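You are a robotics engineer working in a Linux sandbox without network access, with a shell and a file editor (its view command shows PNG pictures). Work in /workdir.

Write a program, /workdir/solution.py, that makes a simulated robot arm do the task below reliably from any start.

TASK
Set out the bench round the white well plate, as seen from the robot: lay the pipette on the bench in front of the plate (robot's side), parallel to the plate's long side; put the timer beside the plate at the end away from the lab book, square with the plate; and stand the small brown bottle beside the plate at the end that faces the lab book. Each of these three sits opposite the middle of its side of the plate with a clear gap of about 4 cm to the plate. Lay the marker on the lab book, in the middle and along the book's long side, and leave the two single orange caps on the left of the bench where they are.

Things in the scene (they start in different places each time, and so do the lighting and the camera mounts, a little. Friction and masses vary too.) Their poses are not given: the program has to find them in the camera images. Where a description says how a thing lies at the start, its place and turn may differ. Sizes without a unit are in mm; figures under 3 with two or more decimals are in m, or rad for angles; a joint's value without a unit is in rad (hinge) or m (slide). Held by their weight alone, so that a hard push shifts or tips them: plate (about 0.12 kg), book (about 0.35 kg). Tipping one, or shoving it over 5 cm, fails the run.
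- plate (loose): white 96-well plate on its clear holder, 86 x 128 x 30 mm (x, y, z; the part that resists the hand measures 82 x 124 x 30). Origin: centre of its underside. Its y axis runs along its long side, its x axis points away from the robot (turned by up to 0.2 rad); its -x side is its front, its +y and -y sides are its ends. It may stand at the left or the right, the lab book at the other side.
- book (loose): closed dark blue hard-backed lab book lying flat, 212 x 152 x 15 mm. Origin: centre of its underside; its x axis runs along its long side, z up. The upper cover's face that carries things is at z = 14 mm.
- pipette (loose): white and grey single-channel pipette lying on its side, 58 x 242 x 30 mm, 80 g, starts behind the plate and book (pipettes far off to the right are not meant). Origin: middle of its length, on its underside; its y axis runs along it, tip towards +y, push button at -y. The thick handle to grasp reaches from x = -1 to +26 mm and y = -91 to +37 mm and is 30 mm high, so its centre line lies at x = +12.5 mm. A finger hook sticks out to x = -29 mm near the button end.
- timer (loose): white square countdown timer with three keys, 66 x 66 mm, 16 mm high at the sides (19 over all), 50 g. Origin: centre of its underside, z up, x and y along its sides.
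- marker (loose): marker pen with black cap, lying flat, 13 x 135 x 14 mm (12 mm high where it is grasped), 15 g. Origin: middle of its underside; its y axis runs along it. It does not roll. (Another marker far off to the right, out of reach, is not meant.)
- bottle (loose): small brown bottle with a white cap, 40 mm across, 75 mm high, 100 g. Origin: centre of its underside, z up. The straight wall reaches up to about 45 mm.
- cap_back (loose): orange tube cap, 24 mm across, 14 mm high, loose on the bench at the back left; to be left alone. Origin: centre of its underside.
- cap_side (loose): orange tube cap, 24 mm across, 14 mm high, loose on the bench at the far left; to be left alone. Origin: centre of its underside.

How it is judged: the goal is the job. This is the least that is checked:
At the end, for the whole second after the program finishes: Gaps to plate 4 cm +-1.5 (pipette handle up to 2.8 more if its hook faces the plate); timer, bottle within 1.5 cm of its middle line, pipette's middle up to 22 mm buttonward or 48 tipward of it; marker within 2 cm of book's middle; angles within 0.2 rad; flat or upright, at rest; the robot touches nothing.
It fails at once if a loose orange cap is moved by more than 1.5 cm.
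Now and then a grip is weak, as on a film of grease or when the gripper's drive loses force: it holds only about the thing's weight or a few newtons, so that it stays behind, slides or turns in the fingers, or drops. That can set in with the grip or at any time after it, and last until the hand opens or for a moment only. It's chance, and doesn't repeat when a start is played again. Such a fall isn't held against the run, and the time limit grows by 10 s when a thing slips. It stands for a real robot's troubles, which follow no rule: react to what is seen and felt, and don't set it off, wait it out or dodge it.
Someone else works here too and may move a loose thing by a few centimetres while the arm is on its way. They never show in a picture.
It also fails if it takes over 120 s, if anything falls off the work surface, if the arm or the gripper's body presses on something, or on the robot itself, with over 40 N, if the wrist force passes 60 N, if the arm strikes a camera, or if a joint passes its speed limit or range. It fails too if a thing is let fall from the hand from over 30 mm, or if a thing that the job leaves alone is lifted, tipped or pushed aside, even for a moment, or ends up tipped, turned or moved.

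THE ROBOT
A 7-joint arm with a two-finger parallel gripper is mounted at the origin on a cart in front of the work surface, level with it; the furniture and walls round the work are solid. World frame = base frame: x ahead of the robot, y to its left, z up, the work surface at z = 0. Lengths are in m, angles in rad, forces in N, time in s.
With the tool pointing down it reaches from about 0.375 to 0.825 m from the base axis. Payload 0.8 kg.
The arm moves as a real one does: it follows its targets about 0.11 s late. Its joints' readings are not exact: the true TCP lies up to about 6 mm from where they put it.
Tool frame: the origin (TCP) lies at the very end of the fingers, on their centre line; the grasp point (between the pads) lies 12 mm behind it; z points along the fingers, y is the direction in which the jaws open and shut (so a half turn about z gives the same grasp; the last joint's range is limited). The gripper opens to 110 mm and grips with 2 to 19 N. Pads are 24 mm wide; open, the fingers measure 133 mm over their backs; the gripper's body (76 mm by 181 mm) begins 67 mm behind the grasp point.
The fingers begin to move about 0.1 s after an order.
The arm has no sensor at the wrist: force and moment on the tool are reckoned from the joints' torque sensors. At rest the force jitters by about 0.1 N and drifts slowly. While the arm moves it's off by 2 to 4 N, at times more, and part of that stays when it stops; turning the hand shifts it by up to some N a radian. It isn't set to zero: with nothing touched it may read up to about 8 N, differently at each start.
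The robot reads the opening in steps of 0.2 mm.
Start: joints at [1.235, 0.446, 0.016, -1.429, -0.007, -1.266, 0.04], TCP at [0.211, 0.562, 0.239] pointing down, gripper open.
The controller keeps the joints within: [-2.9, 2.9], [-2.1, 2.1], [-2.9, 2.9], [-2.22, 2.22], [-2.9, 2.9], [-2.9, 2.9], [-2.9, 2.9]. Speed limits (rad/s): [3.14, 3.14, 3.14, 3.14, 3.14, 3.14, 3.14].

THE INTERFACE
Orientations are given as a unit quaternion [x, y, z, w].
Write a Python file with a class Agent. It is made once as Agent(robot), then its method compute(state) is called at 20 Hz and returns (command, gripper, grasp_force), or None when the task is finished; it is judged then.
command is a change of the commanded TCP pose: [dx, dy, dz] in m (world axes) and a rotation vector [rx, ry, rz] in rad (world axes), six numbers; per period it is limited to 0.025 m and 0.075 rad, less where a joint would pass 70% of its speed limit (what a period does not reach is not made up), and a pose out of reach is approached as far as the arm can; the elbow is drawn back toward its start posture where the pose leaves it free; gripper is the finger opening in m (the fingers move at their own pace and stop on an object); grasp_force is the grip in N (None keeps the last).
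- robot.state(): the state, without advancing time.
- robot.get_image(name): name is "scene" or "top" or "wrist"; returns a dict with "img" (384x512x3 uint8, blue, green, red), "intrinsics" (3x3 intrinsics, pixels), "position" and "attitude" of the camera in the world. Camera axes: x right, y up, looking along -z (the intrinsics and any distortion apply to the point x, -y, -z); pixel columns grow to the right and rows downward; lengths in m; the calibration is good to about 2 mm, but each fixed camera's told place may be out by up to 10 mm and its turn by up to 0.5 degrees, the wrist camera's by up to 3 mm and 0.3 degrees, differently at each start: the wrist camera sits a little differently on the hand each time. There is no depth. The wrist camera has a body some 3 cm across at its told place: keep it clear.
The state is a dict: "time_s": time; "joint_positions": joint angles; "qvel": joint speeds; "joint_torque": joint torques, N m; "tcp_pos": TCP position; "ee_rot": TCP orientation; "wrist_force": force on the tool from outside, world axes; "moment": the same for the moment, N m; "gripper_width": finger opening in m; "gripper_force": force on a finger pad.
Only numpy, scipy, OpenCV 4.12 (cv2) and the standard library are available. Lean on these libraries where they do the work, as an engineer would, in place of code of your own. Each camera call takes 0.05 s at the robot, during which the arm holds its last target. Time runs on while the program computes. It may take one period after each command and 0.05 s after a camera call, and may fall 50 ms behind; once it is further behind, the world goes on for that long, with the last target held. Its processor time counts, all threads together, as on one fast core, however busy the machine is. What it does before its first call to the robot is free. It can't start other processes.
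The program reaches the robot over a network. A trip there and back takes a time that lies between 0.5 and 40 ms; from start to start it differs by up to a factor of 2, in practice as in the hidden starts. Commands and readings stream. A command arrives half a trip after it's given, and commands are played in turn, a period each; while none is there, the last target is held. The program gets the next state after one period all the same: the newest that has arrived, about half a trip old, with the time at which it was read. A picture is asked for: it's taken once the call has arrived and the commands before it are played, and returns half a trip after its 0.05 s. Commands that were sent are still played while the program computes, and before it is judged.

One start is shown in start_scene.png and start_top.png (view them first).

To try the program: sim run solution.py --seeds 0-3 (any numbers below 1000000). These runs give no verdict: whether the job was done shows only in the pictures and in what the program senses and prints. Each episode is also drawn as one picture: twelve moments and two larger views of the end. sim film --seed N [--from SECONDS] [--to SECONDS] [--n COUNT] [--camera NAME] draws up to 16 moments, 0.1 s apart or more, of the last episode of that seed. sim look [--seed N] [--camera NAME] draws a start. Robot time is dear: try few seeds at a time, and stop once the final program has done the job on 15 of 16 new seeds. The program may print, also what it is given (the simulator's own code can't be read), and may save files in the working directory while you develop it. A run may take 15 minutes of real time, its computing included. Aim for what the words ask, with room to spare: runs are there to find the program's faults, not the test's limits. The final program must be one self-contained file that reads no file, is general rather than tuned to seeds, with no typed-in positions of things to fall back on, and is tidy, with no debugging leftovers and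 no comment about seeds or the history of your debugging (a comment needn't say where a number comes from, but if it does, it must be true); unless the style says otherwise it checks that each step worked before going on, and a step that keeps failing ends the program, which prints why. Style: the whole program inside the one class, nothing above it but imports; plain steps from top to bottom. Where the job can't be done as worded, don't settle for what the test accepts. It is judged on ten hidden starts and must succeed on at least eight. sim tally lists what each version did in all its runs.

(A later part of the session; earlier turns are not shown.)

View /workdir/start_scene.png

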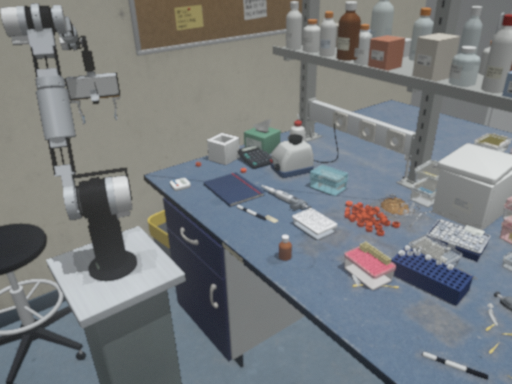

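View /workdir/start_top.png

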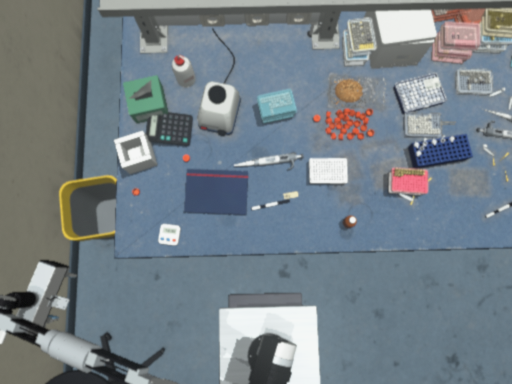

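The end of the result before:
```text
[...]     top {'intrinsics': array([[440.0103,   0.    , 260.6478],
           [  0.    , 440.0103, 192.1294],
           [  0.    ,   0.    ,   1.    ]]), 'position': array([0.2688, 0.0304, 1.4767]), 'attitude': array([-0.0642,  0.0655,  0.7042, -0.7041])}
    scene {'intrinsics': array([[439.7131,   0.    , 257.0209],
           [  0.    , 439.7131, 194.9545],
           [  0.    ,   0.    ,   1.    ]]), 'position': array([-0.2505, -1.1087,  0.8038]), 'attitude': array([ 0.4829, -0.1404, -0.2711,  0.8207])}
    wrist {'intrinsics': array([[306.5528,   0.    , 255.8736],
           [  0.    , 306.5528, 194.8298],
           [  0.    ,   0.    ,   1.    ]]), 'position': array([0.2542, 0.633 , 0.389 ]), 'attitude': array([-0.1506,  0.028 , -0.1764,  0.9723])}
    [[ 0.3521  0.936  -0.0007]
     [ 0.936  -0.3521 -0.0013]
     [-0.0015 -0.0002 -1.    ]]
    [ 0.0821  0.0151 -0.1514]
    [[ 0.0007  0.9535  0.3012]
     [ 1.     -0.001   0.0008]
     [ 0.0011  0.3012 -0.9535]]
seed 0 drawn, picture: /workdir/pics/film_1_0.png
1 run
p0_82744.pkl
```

```bash
cd /workdir; cat > probe.py <<'E'
import numpy as np, cv2, pickle, time
from scipy.spatial.transform import Rotation as R
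class Agent:
    def __init__(s, robot):
        s.r=robot; s.g=s.run(); s.log=[]; s.tr=[]; s.w=0.11
    def compute(s, st):
        s.st=st
        return next(s.g,None)
    def snap(s,n):
        im=s.r.get_image(n); st=s.r.state(); s.log.append((n,im,st))
        if n=='wrist':
            Rt=R.from_quat(st['ee_rot'])
            print(round(st['time_s'],2),st['tcp_pos'],st['tcp_pos']-s.p,(Rt*s.R.inv()).as_rotvec(),Rt.inv().apply(np.array(im['position'])-st['tcp_pos']),(Rt.inv()*R.from_quat(im['attitude'])).as_rotvec(),st['joint_positions'],st['wrist_force'])
    def move(s,p,yaw):
        p=np.array(p); Rg=R.from_euler('z',yaw)*R.from_euler('x',np.pi)
        rv=(Rg*s.R.inv()).as_rotvec(); d=p-s.p
        T=max(np.linalg.norm(d)/0.25,np.linalg.norm(rv)/0.8,0.6); n=int(T*20)
        u=(1-np.cos(np.pi*np.arange(n+1)/n))/2
        for du in list(np.diff(u))+[0]*8:
            s.p=s.p+d*du; s.tr.append((s.p,s.st))
            yield np.r_[d*du,rv*du],s.w,10
        s.R=Rg
    def run(s):
        np.set_printoptions(precision=4,suppress=True,linewidth=250)
        s.p=np.array(s.st['tcp_pos']); s.R=R.from_quat(s.st['ee_rot'])
        for n in ('top','scene','wrist'): s.snap(n)
        for p,y in [((.55,.3,.2),0),((.58,.1,.2),0),((.58,-.1,.2),0),((.58,-.3,.2),0),((.6,-.3,.13),-1.57),((.7,-.05,.18),-1.57),((.72,.1,.18),-1.57)]:
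            yield from s.move(p,y); s.snap('wrist'); s.snap('scene'); s.snap('top')
        s.w=0.03
        yield from s.move((.55,0.1,.12),-1.57); s.snap('wrist'); s.snap('scene'); s.snap('top')
        pickle.dump((s.log,s.tr),open('data/p1_%d.pkl'%(int(s.log[0][1]['img'].sum())%100000),'wb'))
        yield np.zeros(6),0.11,10
E
sim run probe.py --seeds 6; sim run probe.py --seeds 3; ls -tr data
```

```text
seed 6: ran (14.72 s)
  peaks (forces smoothed over 0.04 s; joint_speed as a share of its limit): {'wrist_N': 1.49, 'joint_speed': 0.44}
  printed:
    0.18 [0.2111 0.5613 0.2378] [-0.  0. -0.] [-0.  0. -0.] [ 0.082   0.0151 -0.1514] [2.0579 2.056  0.3181] [ 1.2352  0.4469  0.0157 -1.4301 -0.0068 -1.2662  0.0404] [0.2708 2.4693 0.1482]
    2.35 [0.5504 0.301  0.1993] [ 0.0004  0.001  -0.0007] [-0.0015  0.0005  0.0005] [ 0.0818  0.0153 -0.1513] [2.0574 2.056  0.3184] [ 0.6601  0.5701 -0.1988 -1.3589  0.1123 -1.2248  0.4533] [-0.1806 -0.2664 -0.2322]
    3.75 [0.5802 0.1011 0.2008] [0.0002 0.0011 0.0008] [ 0.     -0.0017  0.0023] [ 0.0821  0.0151 -0.1514] [2.0581 2.0558 0.3181] [ 0.326   0.4837 -0.1703 -1.4862  0.0852 -1.1772  0.14  ] [ 0.9113 -1.7547 -0.4823]
    5.14 [ 0.5799 -0.0988  0.2006] [-0.0001  0.0012  0.0006] [ 0.0003 -0.001   0.0023] [ 0.0819  0.015  -0.1515] [2.0583 2.0559 0.318 ] [-0.0313  0.4783 -0.147  -1.492   0.0736 -1.1757 -0.1926] [-1.3734 -1.1141 -0.1013]
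    6.54 [ 0.5814 -0.299   0.1996] [ 0.0014  0.001  -0.0004] [ 0.0005 -0.0004  0.0028] [ 0.082   0.0149 -0.1515] [2.0583 2.0557 0.318 ] [-0.3916  0.6008 -0.0852 -1.2905  0.0513 -1.2522 -0.4808] [-1.0111 -0.9856 -0.7144]
    9.08 [ 0.6013 -0.2998  0.1295] [ 0.0013  0.0002 -0.0005] [-0.0017  0.0009  0.0008] [ 0.0819  0.0154 -0.1515] [2.0577 2.056  0.318 ] [-0.3097  0.7219 -0.2089 -1.2854  0.1487 -1.1493  1.0405] [-1.9305 -2.568   1.1266]
    10.73 [ 0.6999 -0.0489  0.1805] [-0.0001  0.0011  0.0005] [-0.0017  0.0011  0.0011] [ 0.0819  0.0152 -0.1515] [2.0582 2.0558 0.3182] [-0.0042  0.7143 -0.0652 -1.1421  0.0426 -1.2874  1.5034] [-4.7173 -3.5341  2.0735]
    11.93 [0.7205 0.1012 0.1805] [0.0005 0.0012 0.0005] [-0.0018 -0.      0.0011] [ 0.082   0.0152 -0.1514] [2.058  2.0561 0.3181] [ 0.1666  0.7623  0.005  -1.0494 -0.0054 -1.3302  1.7404] [-2.2423 -4.8802  0.1399]
    13.22 [0.551  0.1002 0.1206] [0.001  0.0002 0.0006] [-0.0011 -0.0002 -0.0005] [ 0.082   0.0148 -0.1513] [2.0582 2.0558 0.3183] [ 0.2587  0.4912 -0.0556 -1.6805  0.0304 -0.9708  1.7631] [-0.3265 -2.7169 -0.1424]
seed 6 drawn, picture: /workdir/pics/film_2_6.png
1 run
seed 3: ran (14.76 s)
  peaks (forces smoothed over 0.04 s; joint_speed as a share of its limit): {'wrist_N': 1.49, 'joint_speed': 0.44}; upsets: ['pipette was moved 25 mm at 2.9 s']
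  printed:
    0.19 [0.2111 0.5613 0.2378] [ 0. -0.  0.] [ 0. -0. -0.] [ 0.0821  0.0151 -0.1514] [2.0579 2.056  0.3182] [ 1.2352  0.4468  0.0157 -1.4301 -0.0068 -1.2662  0.0404] [1.1191 1.1082 2.2907]
    2.36 [0.5504 0.301  0.1993] [ 0.0004  0.001  -0.0007] [-0.0016  0.0005  0.0005] [ 0.0818  0.0153 -0.1513] [2.0574 2.056  0.3184] [ 0.6601  0.5701 -0.1988 -1.3589  0.1123 -1.2248  0.4533] [-0.349  -1.7832 -0.6427]
    3.76 [0.5802 0.1011 0.2008] [0.0002 0.0011 0.0008] [ 0.     -0.0017  0.0023] [ 0.0821  0.0151 -0.1514] [2.0581 2.0559 0.3181] [ 0.326   0.4837 -0.1703 -1.4862  0.0851 -1.1772  0.14  ] [-0.44   -1.3651 -0.6824]
    5.16 [ 0.5799 -0.0988  0.2006] [-0.0001  0.0012  0.0006] [ 0.0003 -0.0011  0.0024] [ 0.0819  0.0151 -0.1515] [2.0583 2.0559 0.318 ] [-0.0313  0.4783 -0.147  -1.4919  0.0736 -1.1757 -0.1926] [ 0.9087 -0.9871 -0.9716]
    6.56 [ 0.5814 -0.299   0.1996] [ 0.0014  0.001  -0.0004] [ 0.0005 -0.0004  0.0028] [ 0.082   0.0149 -0.1515] [2.0583 2.0557 0.318 ] [-0.3916  0.6008 -0.0852 -1.2905  0.0513 -1.2522 -0.4808] [ 0.655  -0.4018  2.1895]
    9.11 [ 0.6013 -0.2998  0.1294] [ 0.0013  0.0002 -0.0006] [-0.0017  0.001   0.0008] [ 0.0819  0.0154 -0.1515] [2.0577 2.056  0.318 ] [-0.3097  0.722  -0.2089 -1.2855  0.1486 -1.1493  1.0405] [-0.7508 -0.0572  0.1554]
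    10.76 [ 0.6999 -0.0489  0.1805] [-0.0001  0.0011  0.0005] [-0.0017  0.0011  0.0011] [ 0.0819  0.0152 -0.1515] [2.0582 2.0558 0.3182] [-0.0042  0.7144 -0.0651 -1.142   0.0426 -1.2875  1.5034] [-1.2802 -1.664  -0.7819]
    11.96 [0.7205 0.1011 0.1805] [0.0005 0.0011 0.0005] [-0.0018 -0.      0.001 ] [ 0.082   0.0152 -0.1514] [2.058  2.056  0.3181] [ 0.1665  0.7624  0.005  -1.0493 -0.0054 -1.3303  1.7404] [-0.4432 -1.9739 -0.787 ]
    13.26 [0.551  0.1002 0.1206] [0.001  0.0002 0.0006] [-0.0011 -0.0001 -0.0005] [ 0.082   0.0148 -0.1513] [2.0582 2.0558 0.3183] [ 0.2587  0.4912 -0.0556 -1.6805  0.0304 -0.9709  1.7631] [ 0.2436 -1.7578 -1.1686]
seed 3 drawn, picture: /workdir/pics/film_3_3.png
1 run
p0_82744.pkl
p1_75160.pkl
p1_35571.pkl
```

```bash
cd /workdir; python3 -c "
import cv2,numpy as np,pickle
for f,o in (('75160','a'),('35571','b')):
  log,tr=pickle.load(open(f'data/p1_{f}.pkl','rb'))
  w=[l[1]['img'] for l in log if l[0]=='wrist'][1:]
  sc=[l[1]['img'] for l in log if l[0]=='scene']
  w+=[sc[7]]
  cv2.imwrite(o+'.png',np.vstack([np.hstack(w[i:i+3]) for i in range(0,9,3)]))"
```

View /workdir/a.png

View /workdir/b.png

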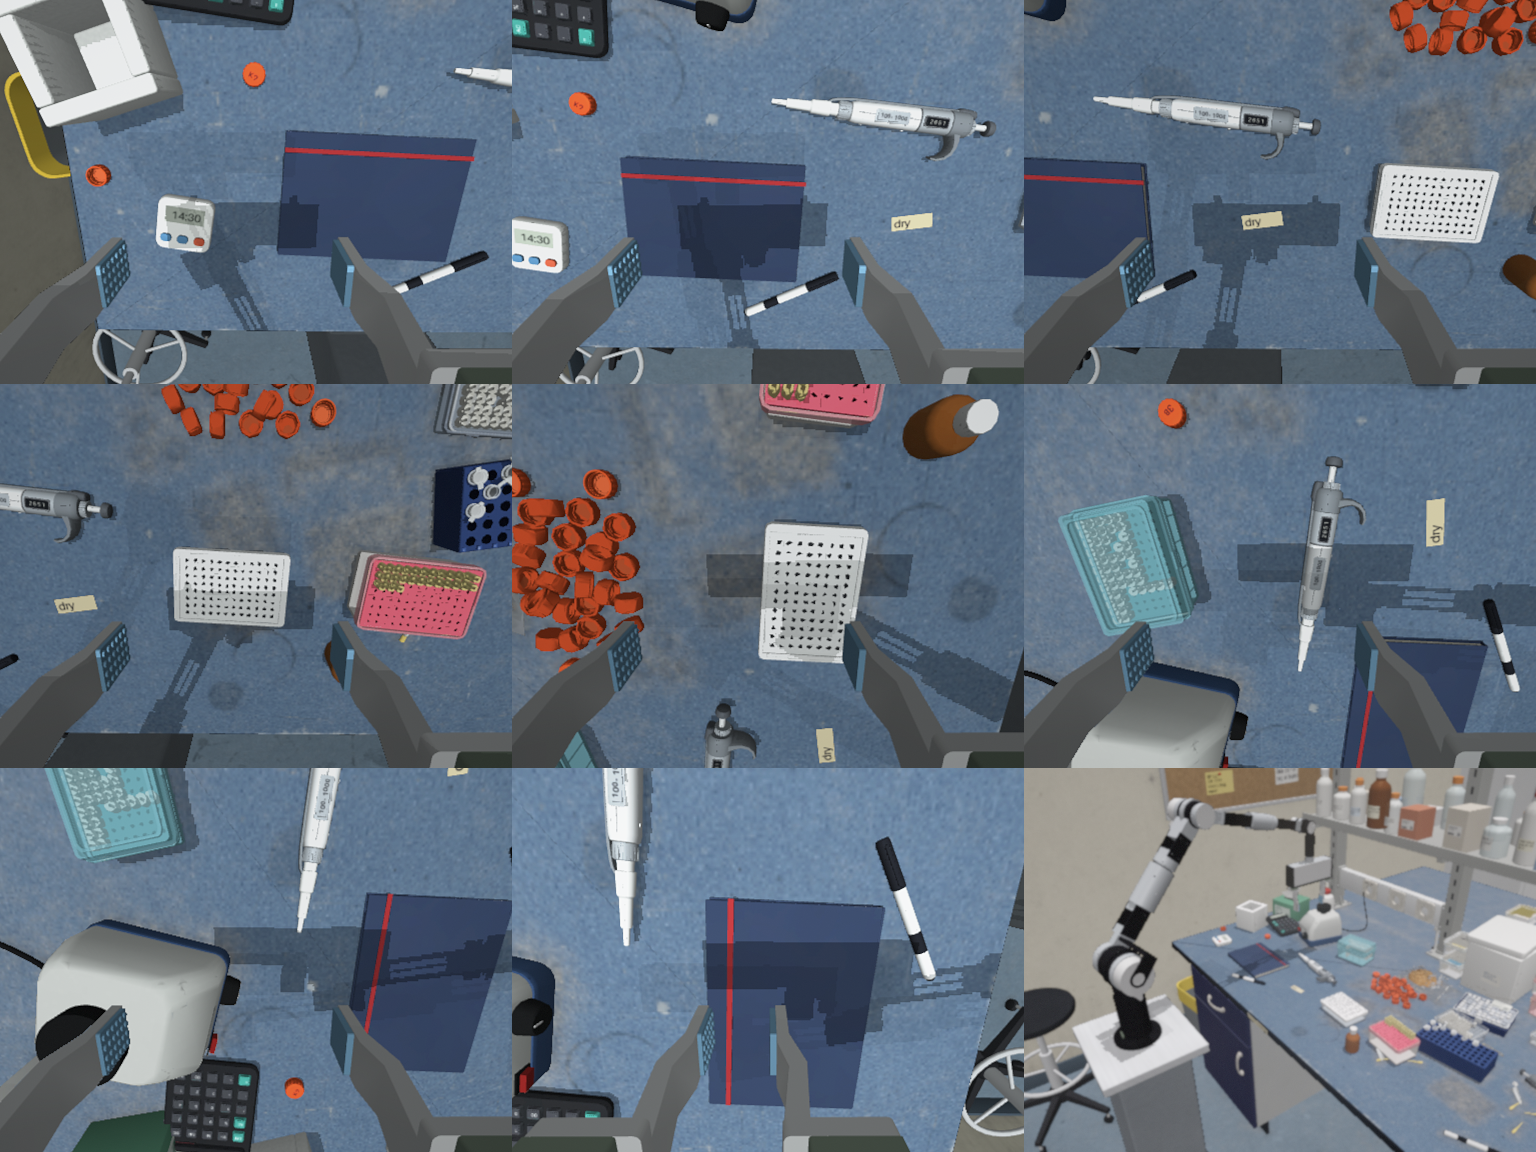

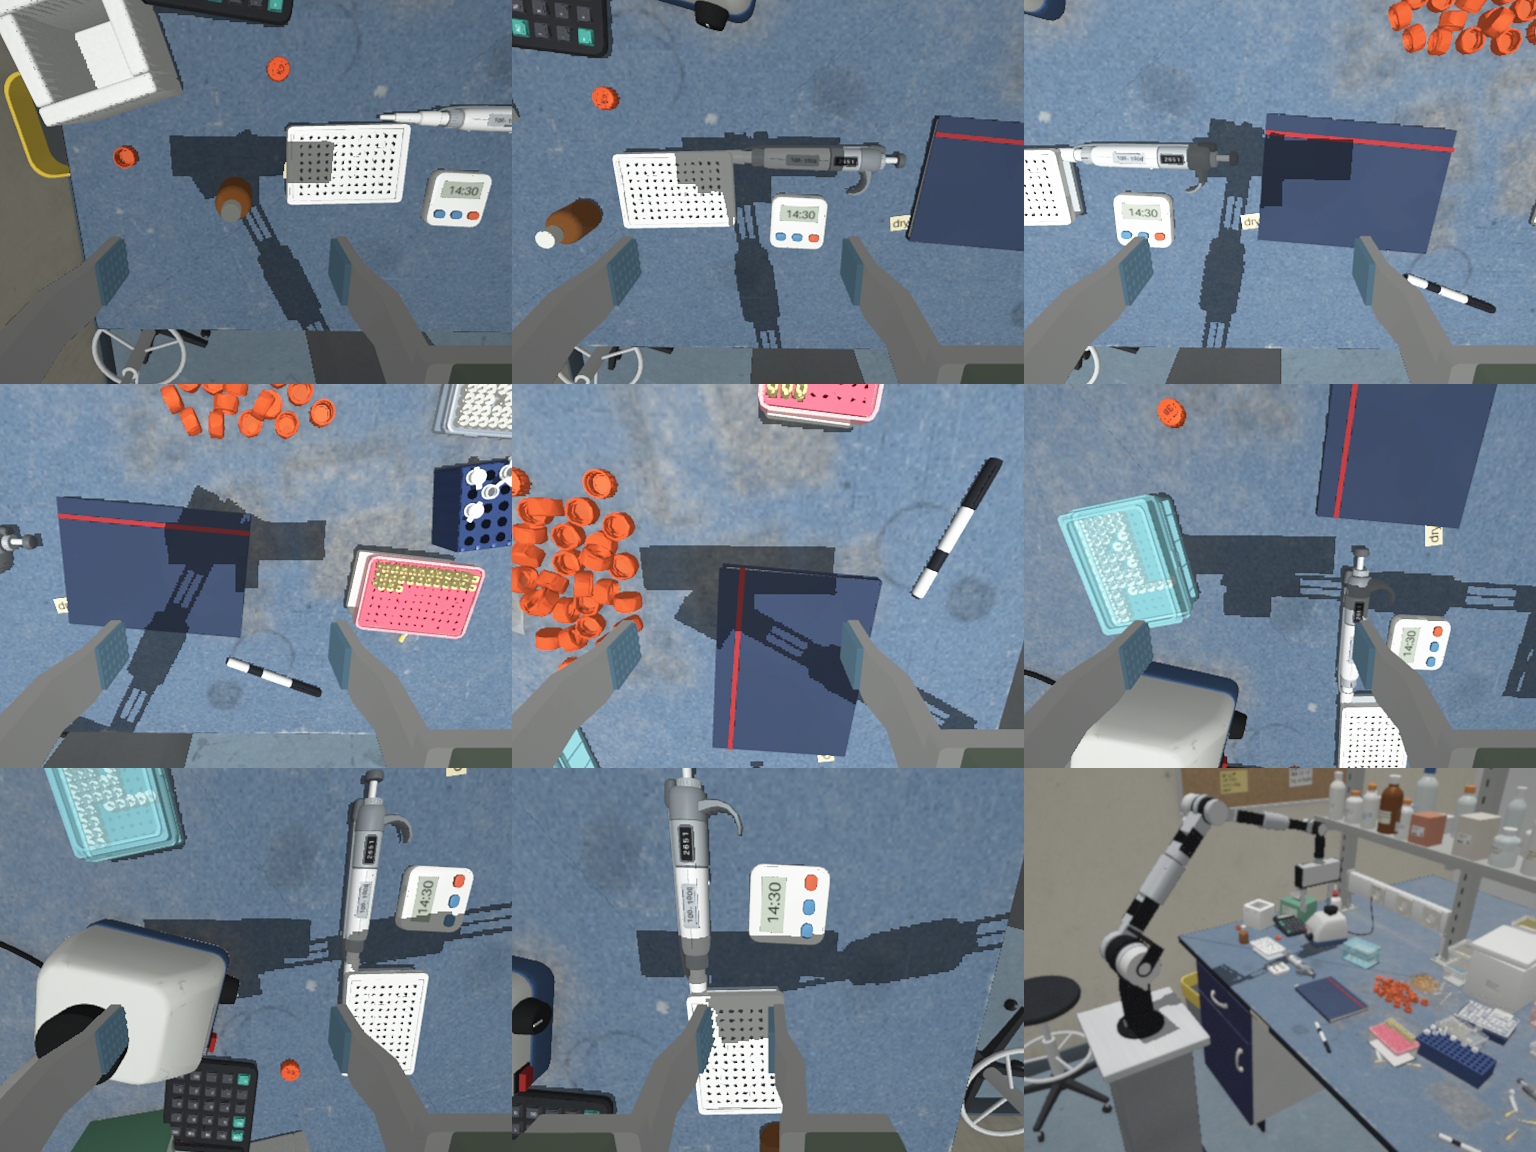

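```bash
cd /workdir; cat > tools.py <<'E'
import cv2,numpy as np,pickle
from scipy.spatial.transform import Rotation as R
def proj(im,P):
    c=R.from_quat(im['attitude']).inv().apply(P.reshape(-1,3)-im['position'])*[1,-1,-1]
    u=c@np.array(im['intrinsics']).T
    return (u[:,:2]/u[:,2:]).reshape(P.shape[:-1]+(2,))
def ortho(im,x0,x1,y0,y1,z,res,grid=0.05):
    xs=np.arange(x1,x0,-res); ys=np.arange(y1,y0,-res)
    X,Y=np.meshgrid(xs,ys,indexing='ij')
    uv=proj(im,np.dstack([X,Y,X*0+z])).astype('f')
    o=cv2.remap(im['img'],uv,None,cv2.INTER_CUBIC)
    if grid:
        for x in np.arange(np.ceil(x0/grid)*grid,x1,grid):
            r=int(round((x1-x)/res)); cv2.putText(o,'%.2f'%x,(0,r),0,.4,(0,255,255))
            for y in np.arange(np.ceil(y0/grid)*grid,y1,grid):
                c=int(round((y1-y)/res)); cv2.drawMarker(o,(c,r),(0,255,0),0,5); cv2.putText(o,'%.2f'%y,(c-15,10),0,.4,(0,255,255))
    return o
def load(f,n):
    log,tr=pickle.load(open(f'data/p1_{f}.pkl','rb')); return [l[1] for l in log if l[0]==n]
E
python3 -c "
from tools import *
a=load('75160','wrist');b=load('35571','wrist');t=load('75160','top')
cv2.imwrite('a.png',ortho(t[0],.3,1.0,-.65,.6,0,.001))
r=lambda im,x,y,z:cv2.resize(ortho(im,x-.1,x+.1,y-.18,y+.18,z,.0005),(720,400))
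cv2.imwrite('b.png',np.vstack([np.hstack([r(a[4],.58,-.36,0),r(a[5],.58,-.36,0)]),np.hstack([r(a[4],.58,-.36,0.03),r(a[5],.58,-.36,0.03)]),np.hstack([r(b[1],.6,.12,.03),r(b[2],.6,.12,.03)]),np.hstack([r(a[3],.68,-.04,.015),r(a[6],.68,-.04,.015)])]))
"
```

View /workdir/a.png

View /workdir/b.png

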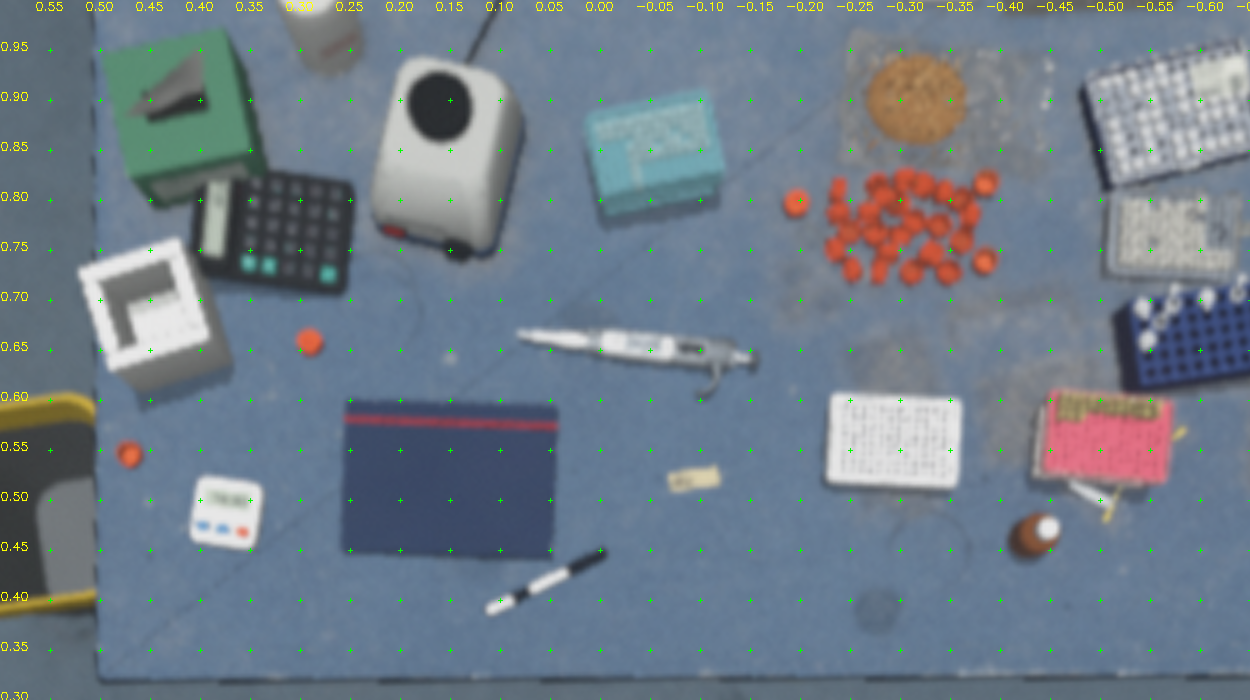

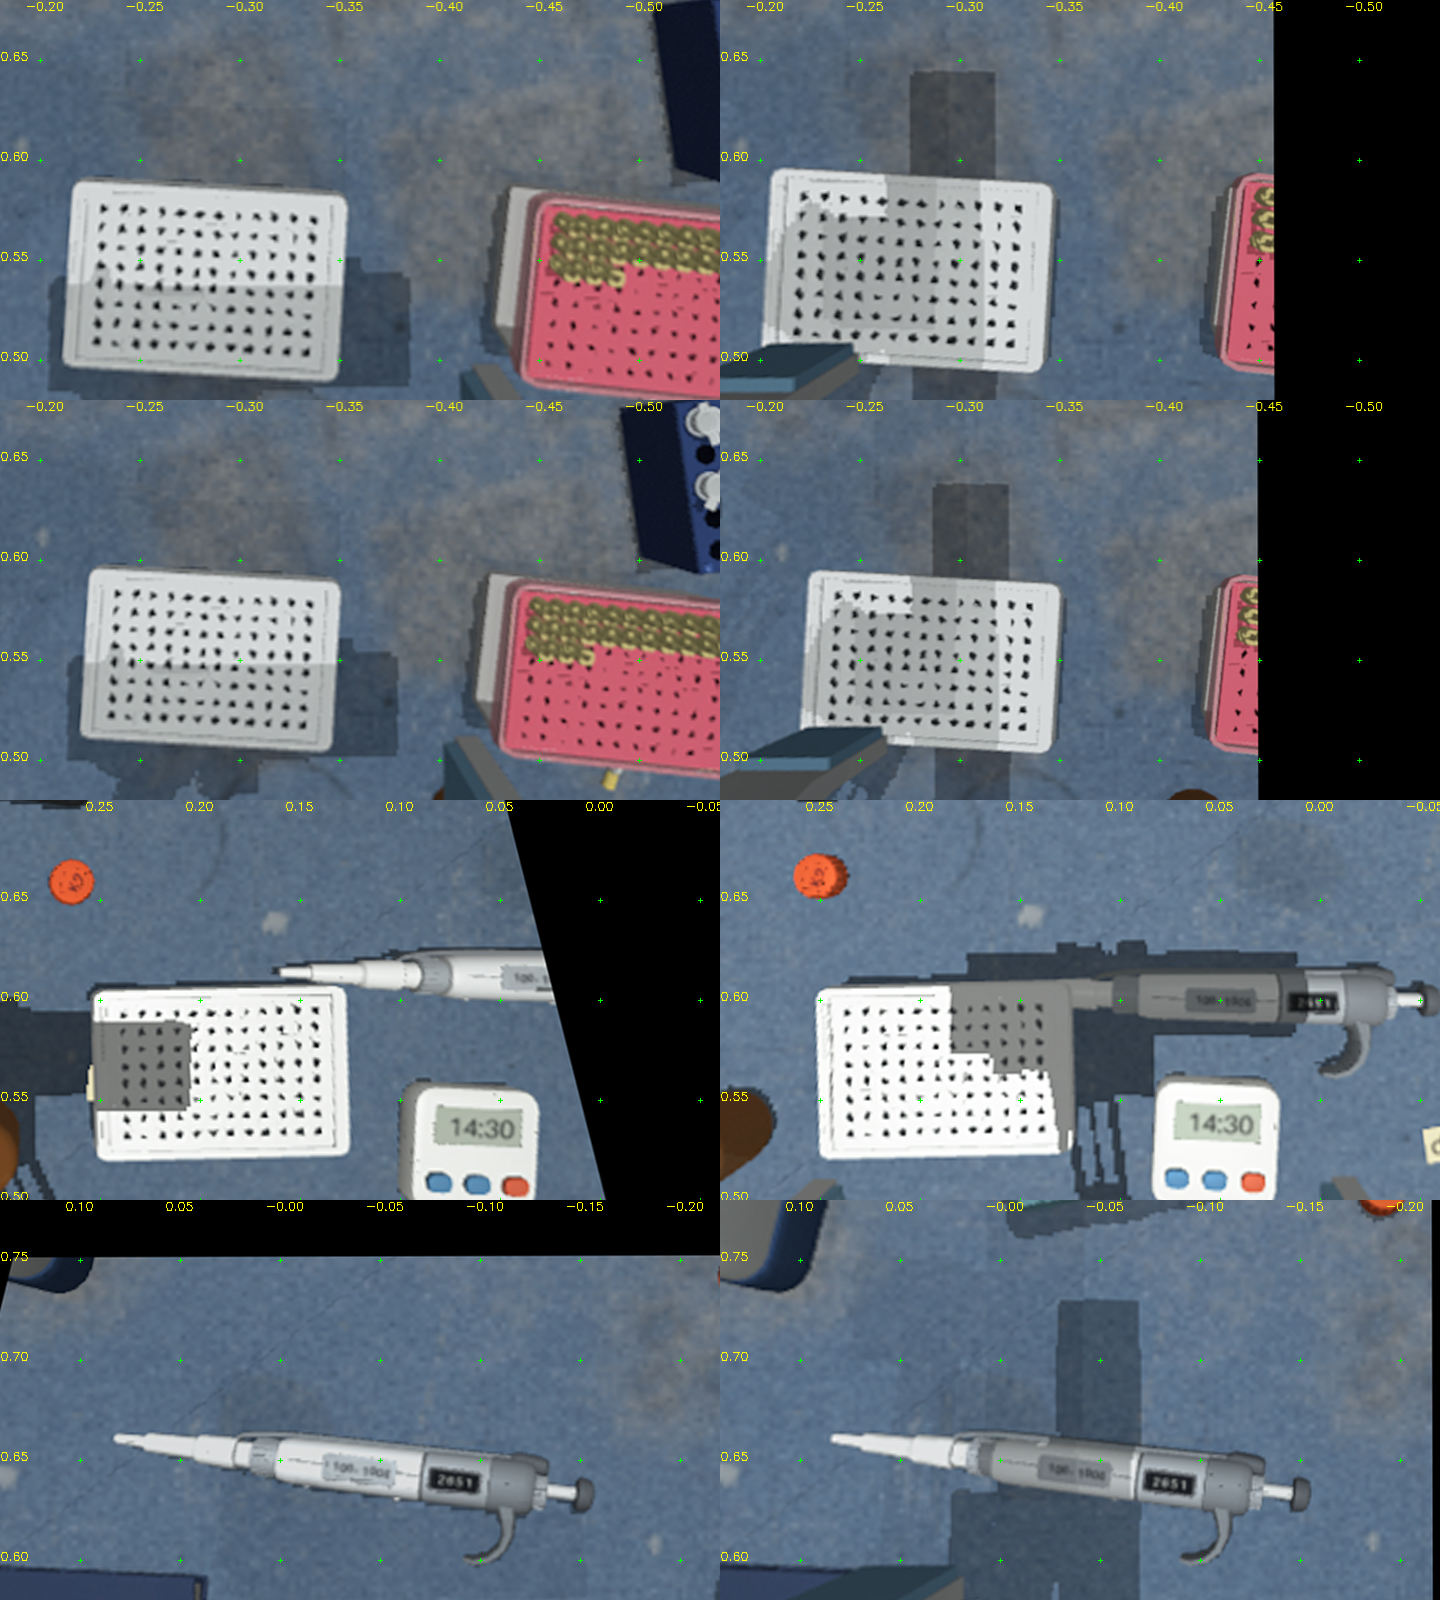

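```bash
cd /workdir; mkdir -p looks; for s in $(seq 0 59); do f=$(sim look --seed $s --camera top | sed 's/picture: //'); mv $f looks/$s.png; done; python3 -c "
import cv2,numpy as np
for k,o in enumerate('ab'):
  c=[]
  for i in range(30*k,30*k+30):
    m=cv2.resize(cv2.imread(f'looks/{i}.png')[115:265,105:445],(408,180),interpolation=cv2.INTER_CUBIC); cv2.putText(m,str(i),(190,175),0,.5,(0,255,255)); c.append(m)
  cv2.imwrite(o+'.png',np.vstack([np.hstack(c[i:i+3]) for i in range(0,30,3)]))"
```

View /workdir/a.png

View /workdir/b.png

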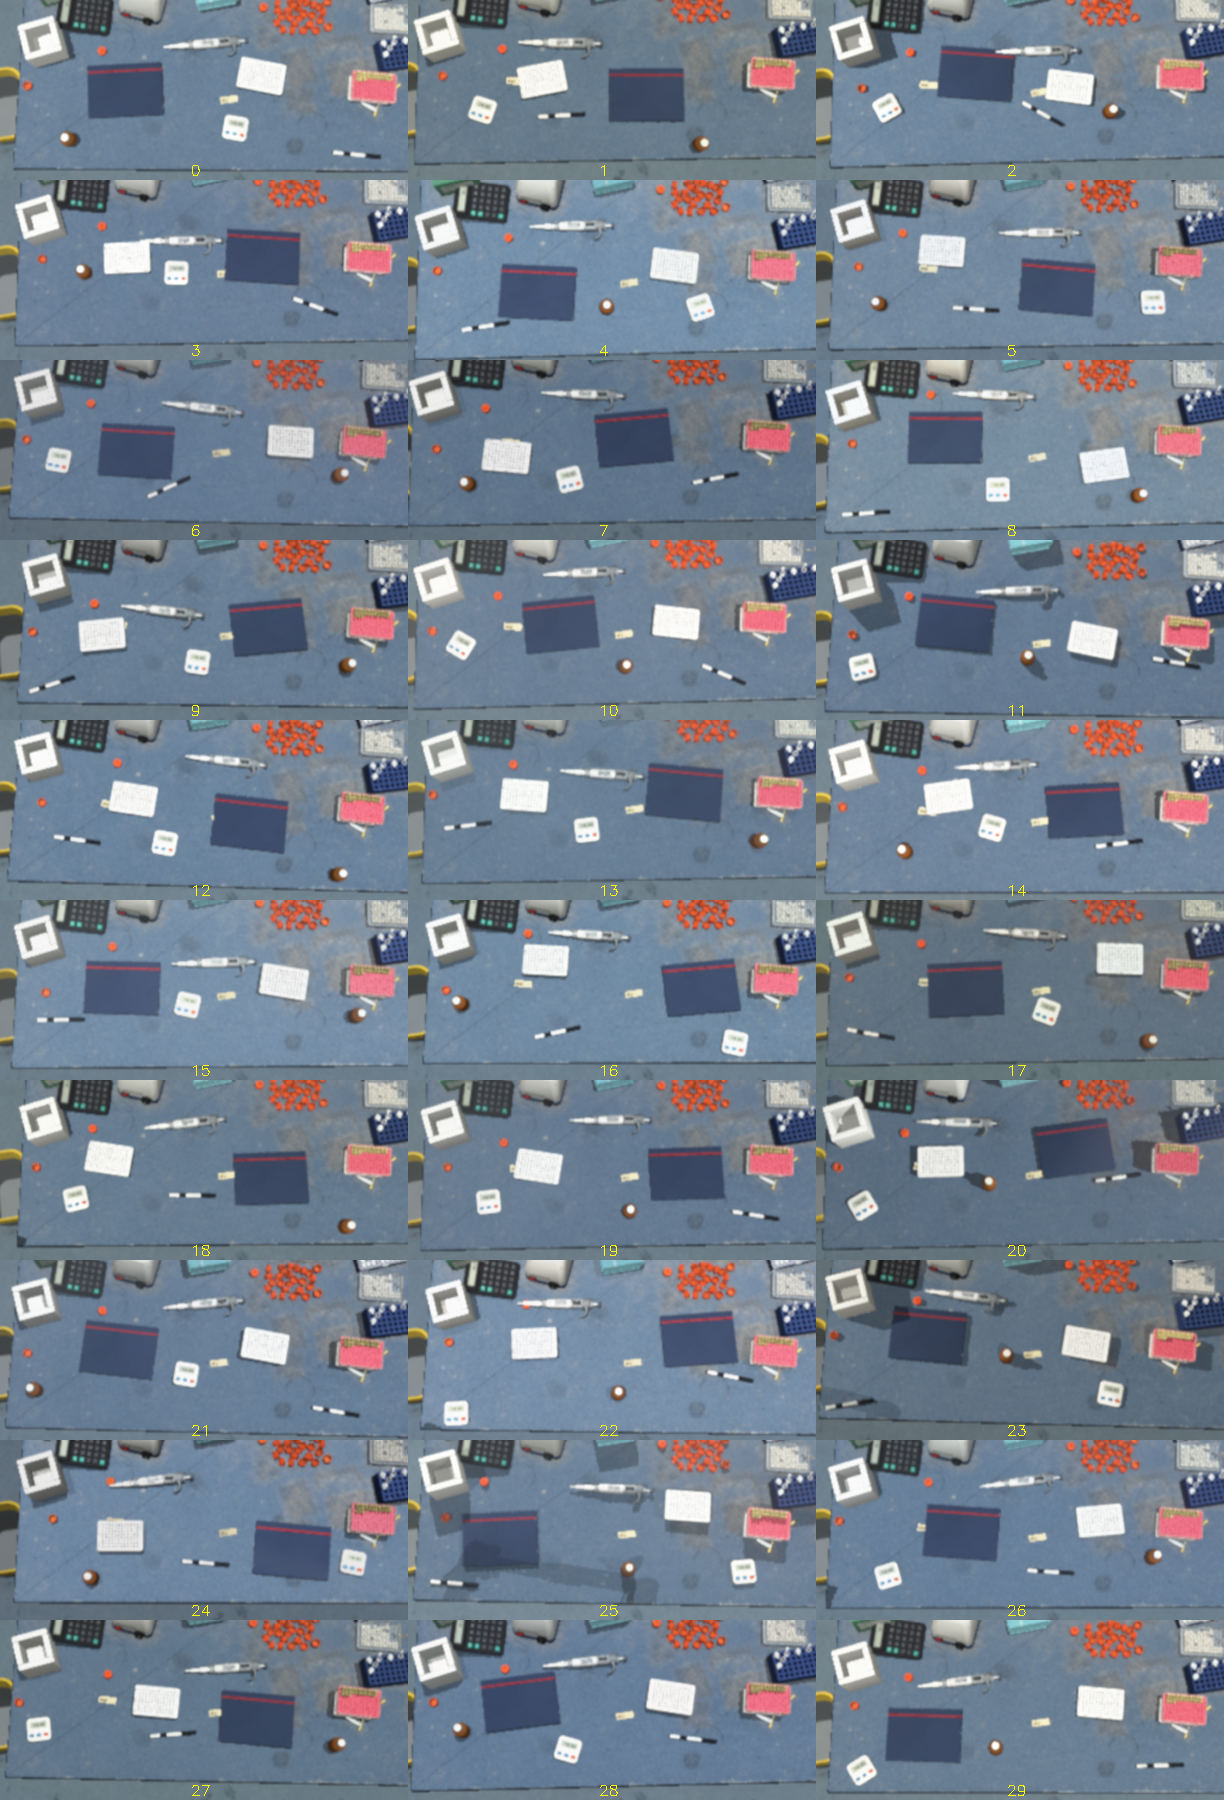

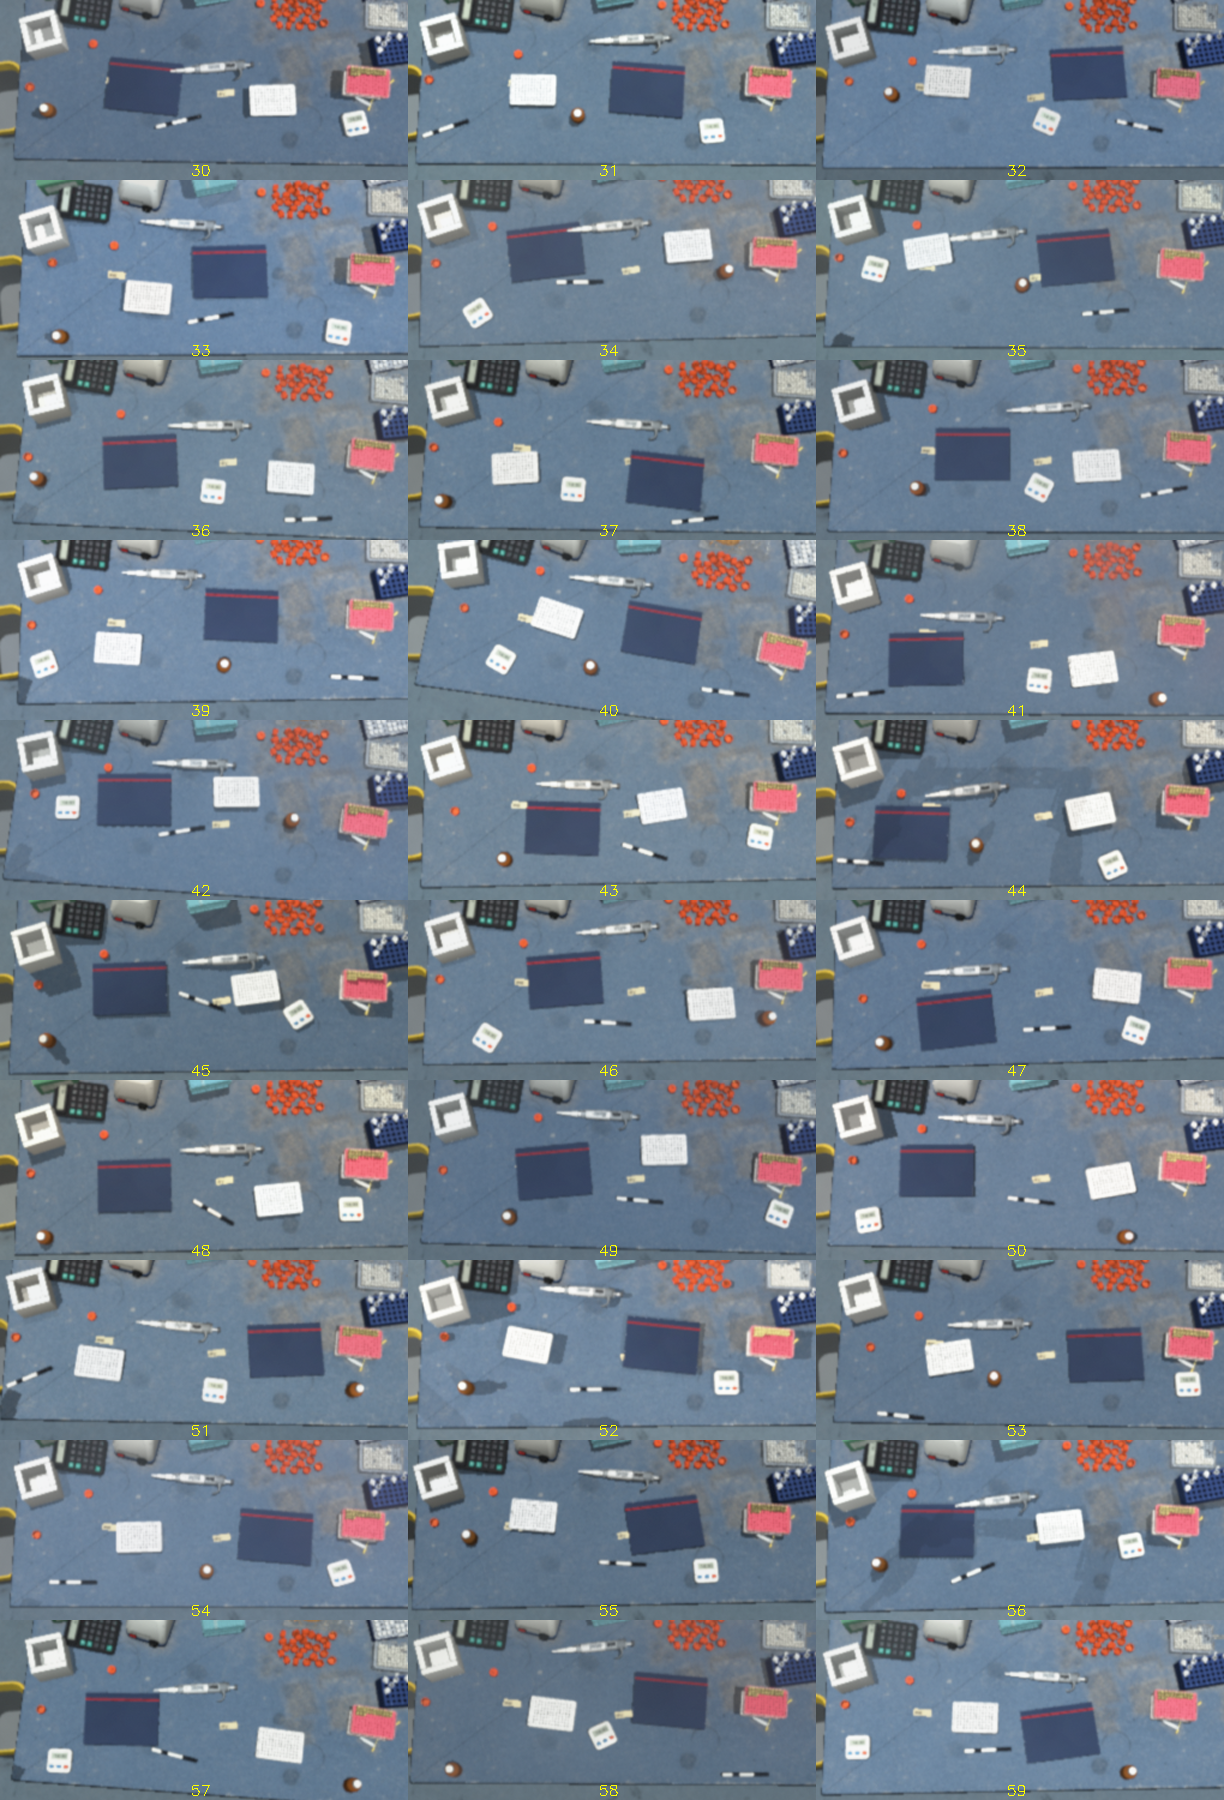

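```bash
cd /workdir; python3 - <<'E'
s=open('probe.py').read()
i=s.index("        for n in ('top','scene','wrist'): s.snap(n)")
s=s[:i]+'''        s.w=0.0
        yield from s.move((.52,-.3,.16),0); s.snap('wrist')
        yield from s.move((.53,-.37,.07),1.57); s.snap('wrist')
        yield from s.move((.45,-.5,.11),0); s.snap('wrist')
        for p in [(.545,-.49,.10),(.545,-.437,.08),(.545,-.41,.06)]:
            yield from s.move(p,0)
            f0=s.st['wrist_force'].copy(); o=[]
            while s.p[2]>-0.008 and abs(s.st['wrist_force'][2]-f0[2])<5:
                s.p=s.p+[0,0,-.001]
                yield np.r_[0,0,-.001,0,0,0],0,10
                o.append((round(s.p[2]*1e3,1),round(s.st['tcp_pos'][2]*1e3,1),round(s.st['wrist_force'][2]-f0[2],1)))
            for k in range(5):
                yield np.zeros(6),0,10
                o.append((round(s.p[2]*1e3,1),round(s.st['tcp_pos'][2]*1e3,1),round(s.st['wrist_force'][2]-f0[2],1)))
            print(p,np.array(o[:-12:4]+o[-12:]).T); s.snap('scene')
            yield from s.move(p,0)
        pickle.dump((s.log,s.tr),open('data/p1_rack.pkl','wb'))
'''
open('probe2.py','w').write(s)
E
sim run probe2.py --seeds 6; python3 -c "
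from tools import *
w=[i['img'] for i in load('rack','wrist')]; s=[cv2.resize(i['img'][200:320,290:450],(512,384),interpolation=cv2.INTER_CUBIC) for i in load('rack','scene')]
cv2.imwrite('a.png',np.vstack([np.hstack(w),np.hstack(s)]))"
```

View /workdir/a.png

```text
seed 6: ran (25.0 s)
  peaks (forces smoothed over 0.04 s; joint_speed as a share of its limit): {'wrist_N': 17.07, 'joint_speed': 0.38}
  printed:
    4.11 [ 0.5222 -0.3003  0.1612] [ 0.0022 -0.0003  0.0012] [-0.0016 -0.003   0.0011] [ 0.0818  0.015  -0.1504] [2.0573 2.0554 0.3206] [-0.2903  0.5757 -0.2975 -1.4716  0.1787 -1.1176 -0.6215] [ 0.7228  0.0037 -0.0558]
    6.53 [ 0.5298 -0.3699  0.0708] [-0.0002  0.0001  0.0008] [ 0.002  -0.0004 -0.0003] [ 0.0821  0.0151 -0.1514] [2.058  2.056  0.3177] [-0.6545  0.6791  0.1181 -1.4858 -0.0867 -0.9826 -2.084 ] [-3.2896  3.4664  0.263 ]
    8.93 [ 0.4515 -0.5011  0.1108] [ 0.0015 -0.0011  0.0008] [-0.0017 -0.0023  0.0002] [ 0.0819  0.015  -0.1506] [2.0577 2.0557 0.3202] [-0.718   0.7306 -0.1513 -1.3072  0.1132 -1.1093 -0.8815] [ 0.6354 -0.0418  0.6995]
    (0.545, -0.49, 0.1) [[ 99.   95.   91.   87.   83.   79.   75.   71.   67.   63.   59.   55.   51.   50.   49.   48.   47.   46.   45.   44.   44.   44.   44.   44.   44. ]
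     [100.5 100.1  96.5  90.6  86.2  82.1  78.   74.   70.   66.   62.   58.   54.   53.   52.   51.   50.   49.   48.   47.4  47.4  47.4  47.4  47.4  47.4]
     [ -0.    2.5   1.6   2.6   2.3   1.    1.6   2.    1.3   2.3   1.6   0.6   4.1   3.6   4.    4.5   3.3   2.3   1.    6.7   8.3   9.6  11.5  12.4  13.2]]
    (0.545, -0.437, 0.08) [[79.  75.  71.  67.  63.  59.  55.  51.  50.  49.  48.  47.  46.  45.  44.  44.  44.  44.  44.  44. ]
     [80.8 79.9 76.9 70.9 66.3 62.1 58.  54.  53.  52.  51.  50.  49.  48.  47.6 47.6 47.6 47.6 47.6 47.6]
     [ 0.   0.1  0.  -0.  -1.9 -0.7 -0.2 -0.9 -0.6 -1.5 -1.2 -1.  -1.  -0.7  7.1  7.4  8.2  8.4  8.5  9. ]]
    (0.545, -0.41, 0.06) [[59.  55.  51.  47.  43.  39.  35.  31.  27.  23.  19.  15.  11.   7.   3.   2.   1.  -0.  -1.  -2.  -3.  -4.  -4.  -4.  -4.  -4.  -4. ]
     [60.9 60.2 56.6 50.7 46.2 42.  38.  34.  30.  26.  22.  18.  14.  10.   6.   5.   4.   3.   2.1  1.3  0.5 -0.3 -1.1 -1.9 -2.7 -3.2 -3.3]
     [-0.   1.3  0.9  3.5  2.5  2.6  2.4  1.9  0.9  0.9  0.   2.9  1.2  1.3  0.9  0.5  1.3  2.2  3.3  3.8  4.1  5.7  5.7  3.2  2.   2.5  2. ]]
seed 6 drawn, picture: /workdir/pics/film_4_6.png
1 run
```

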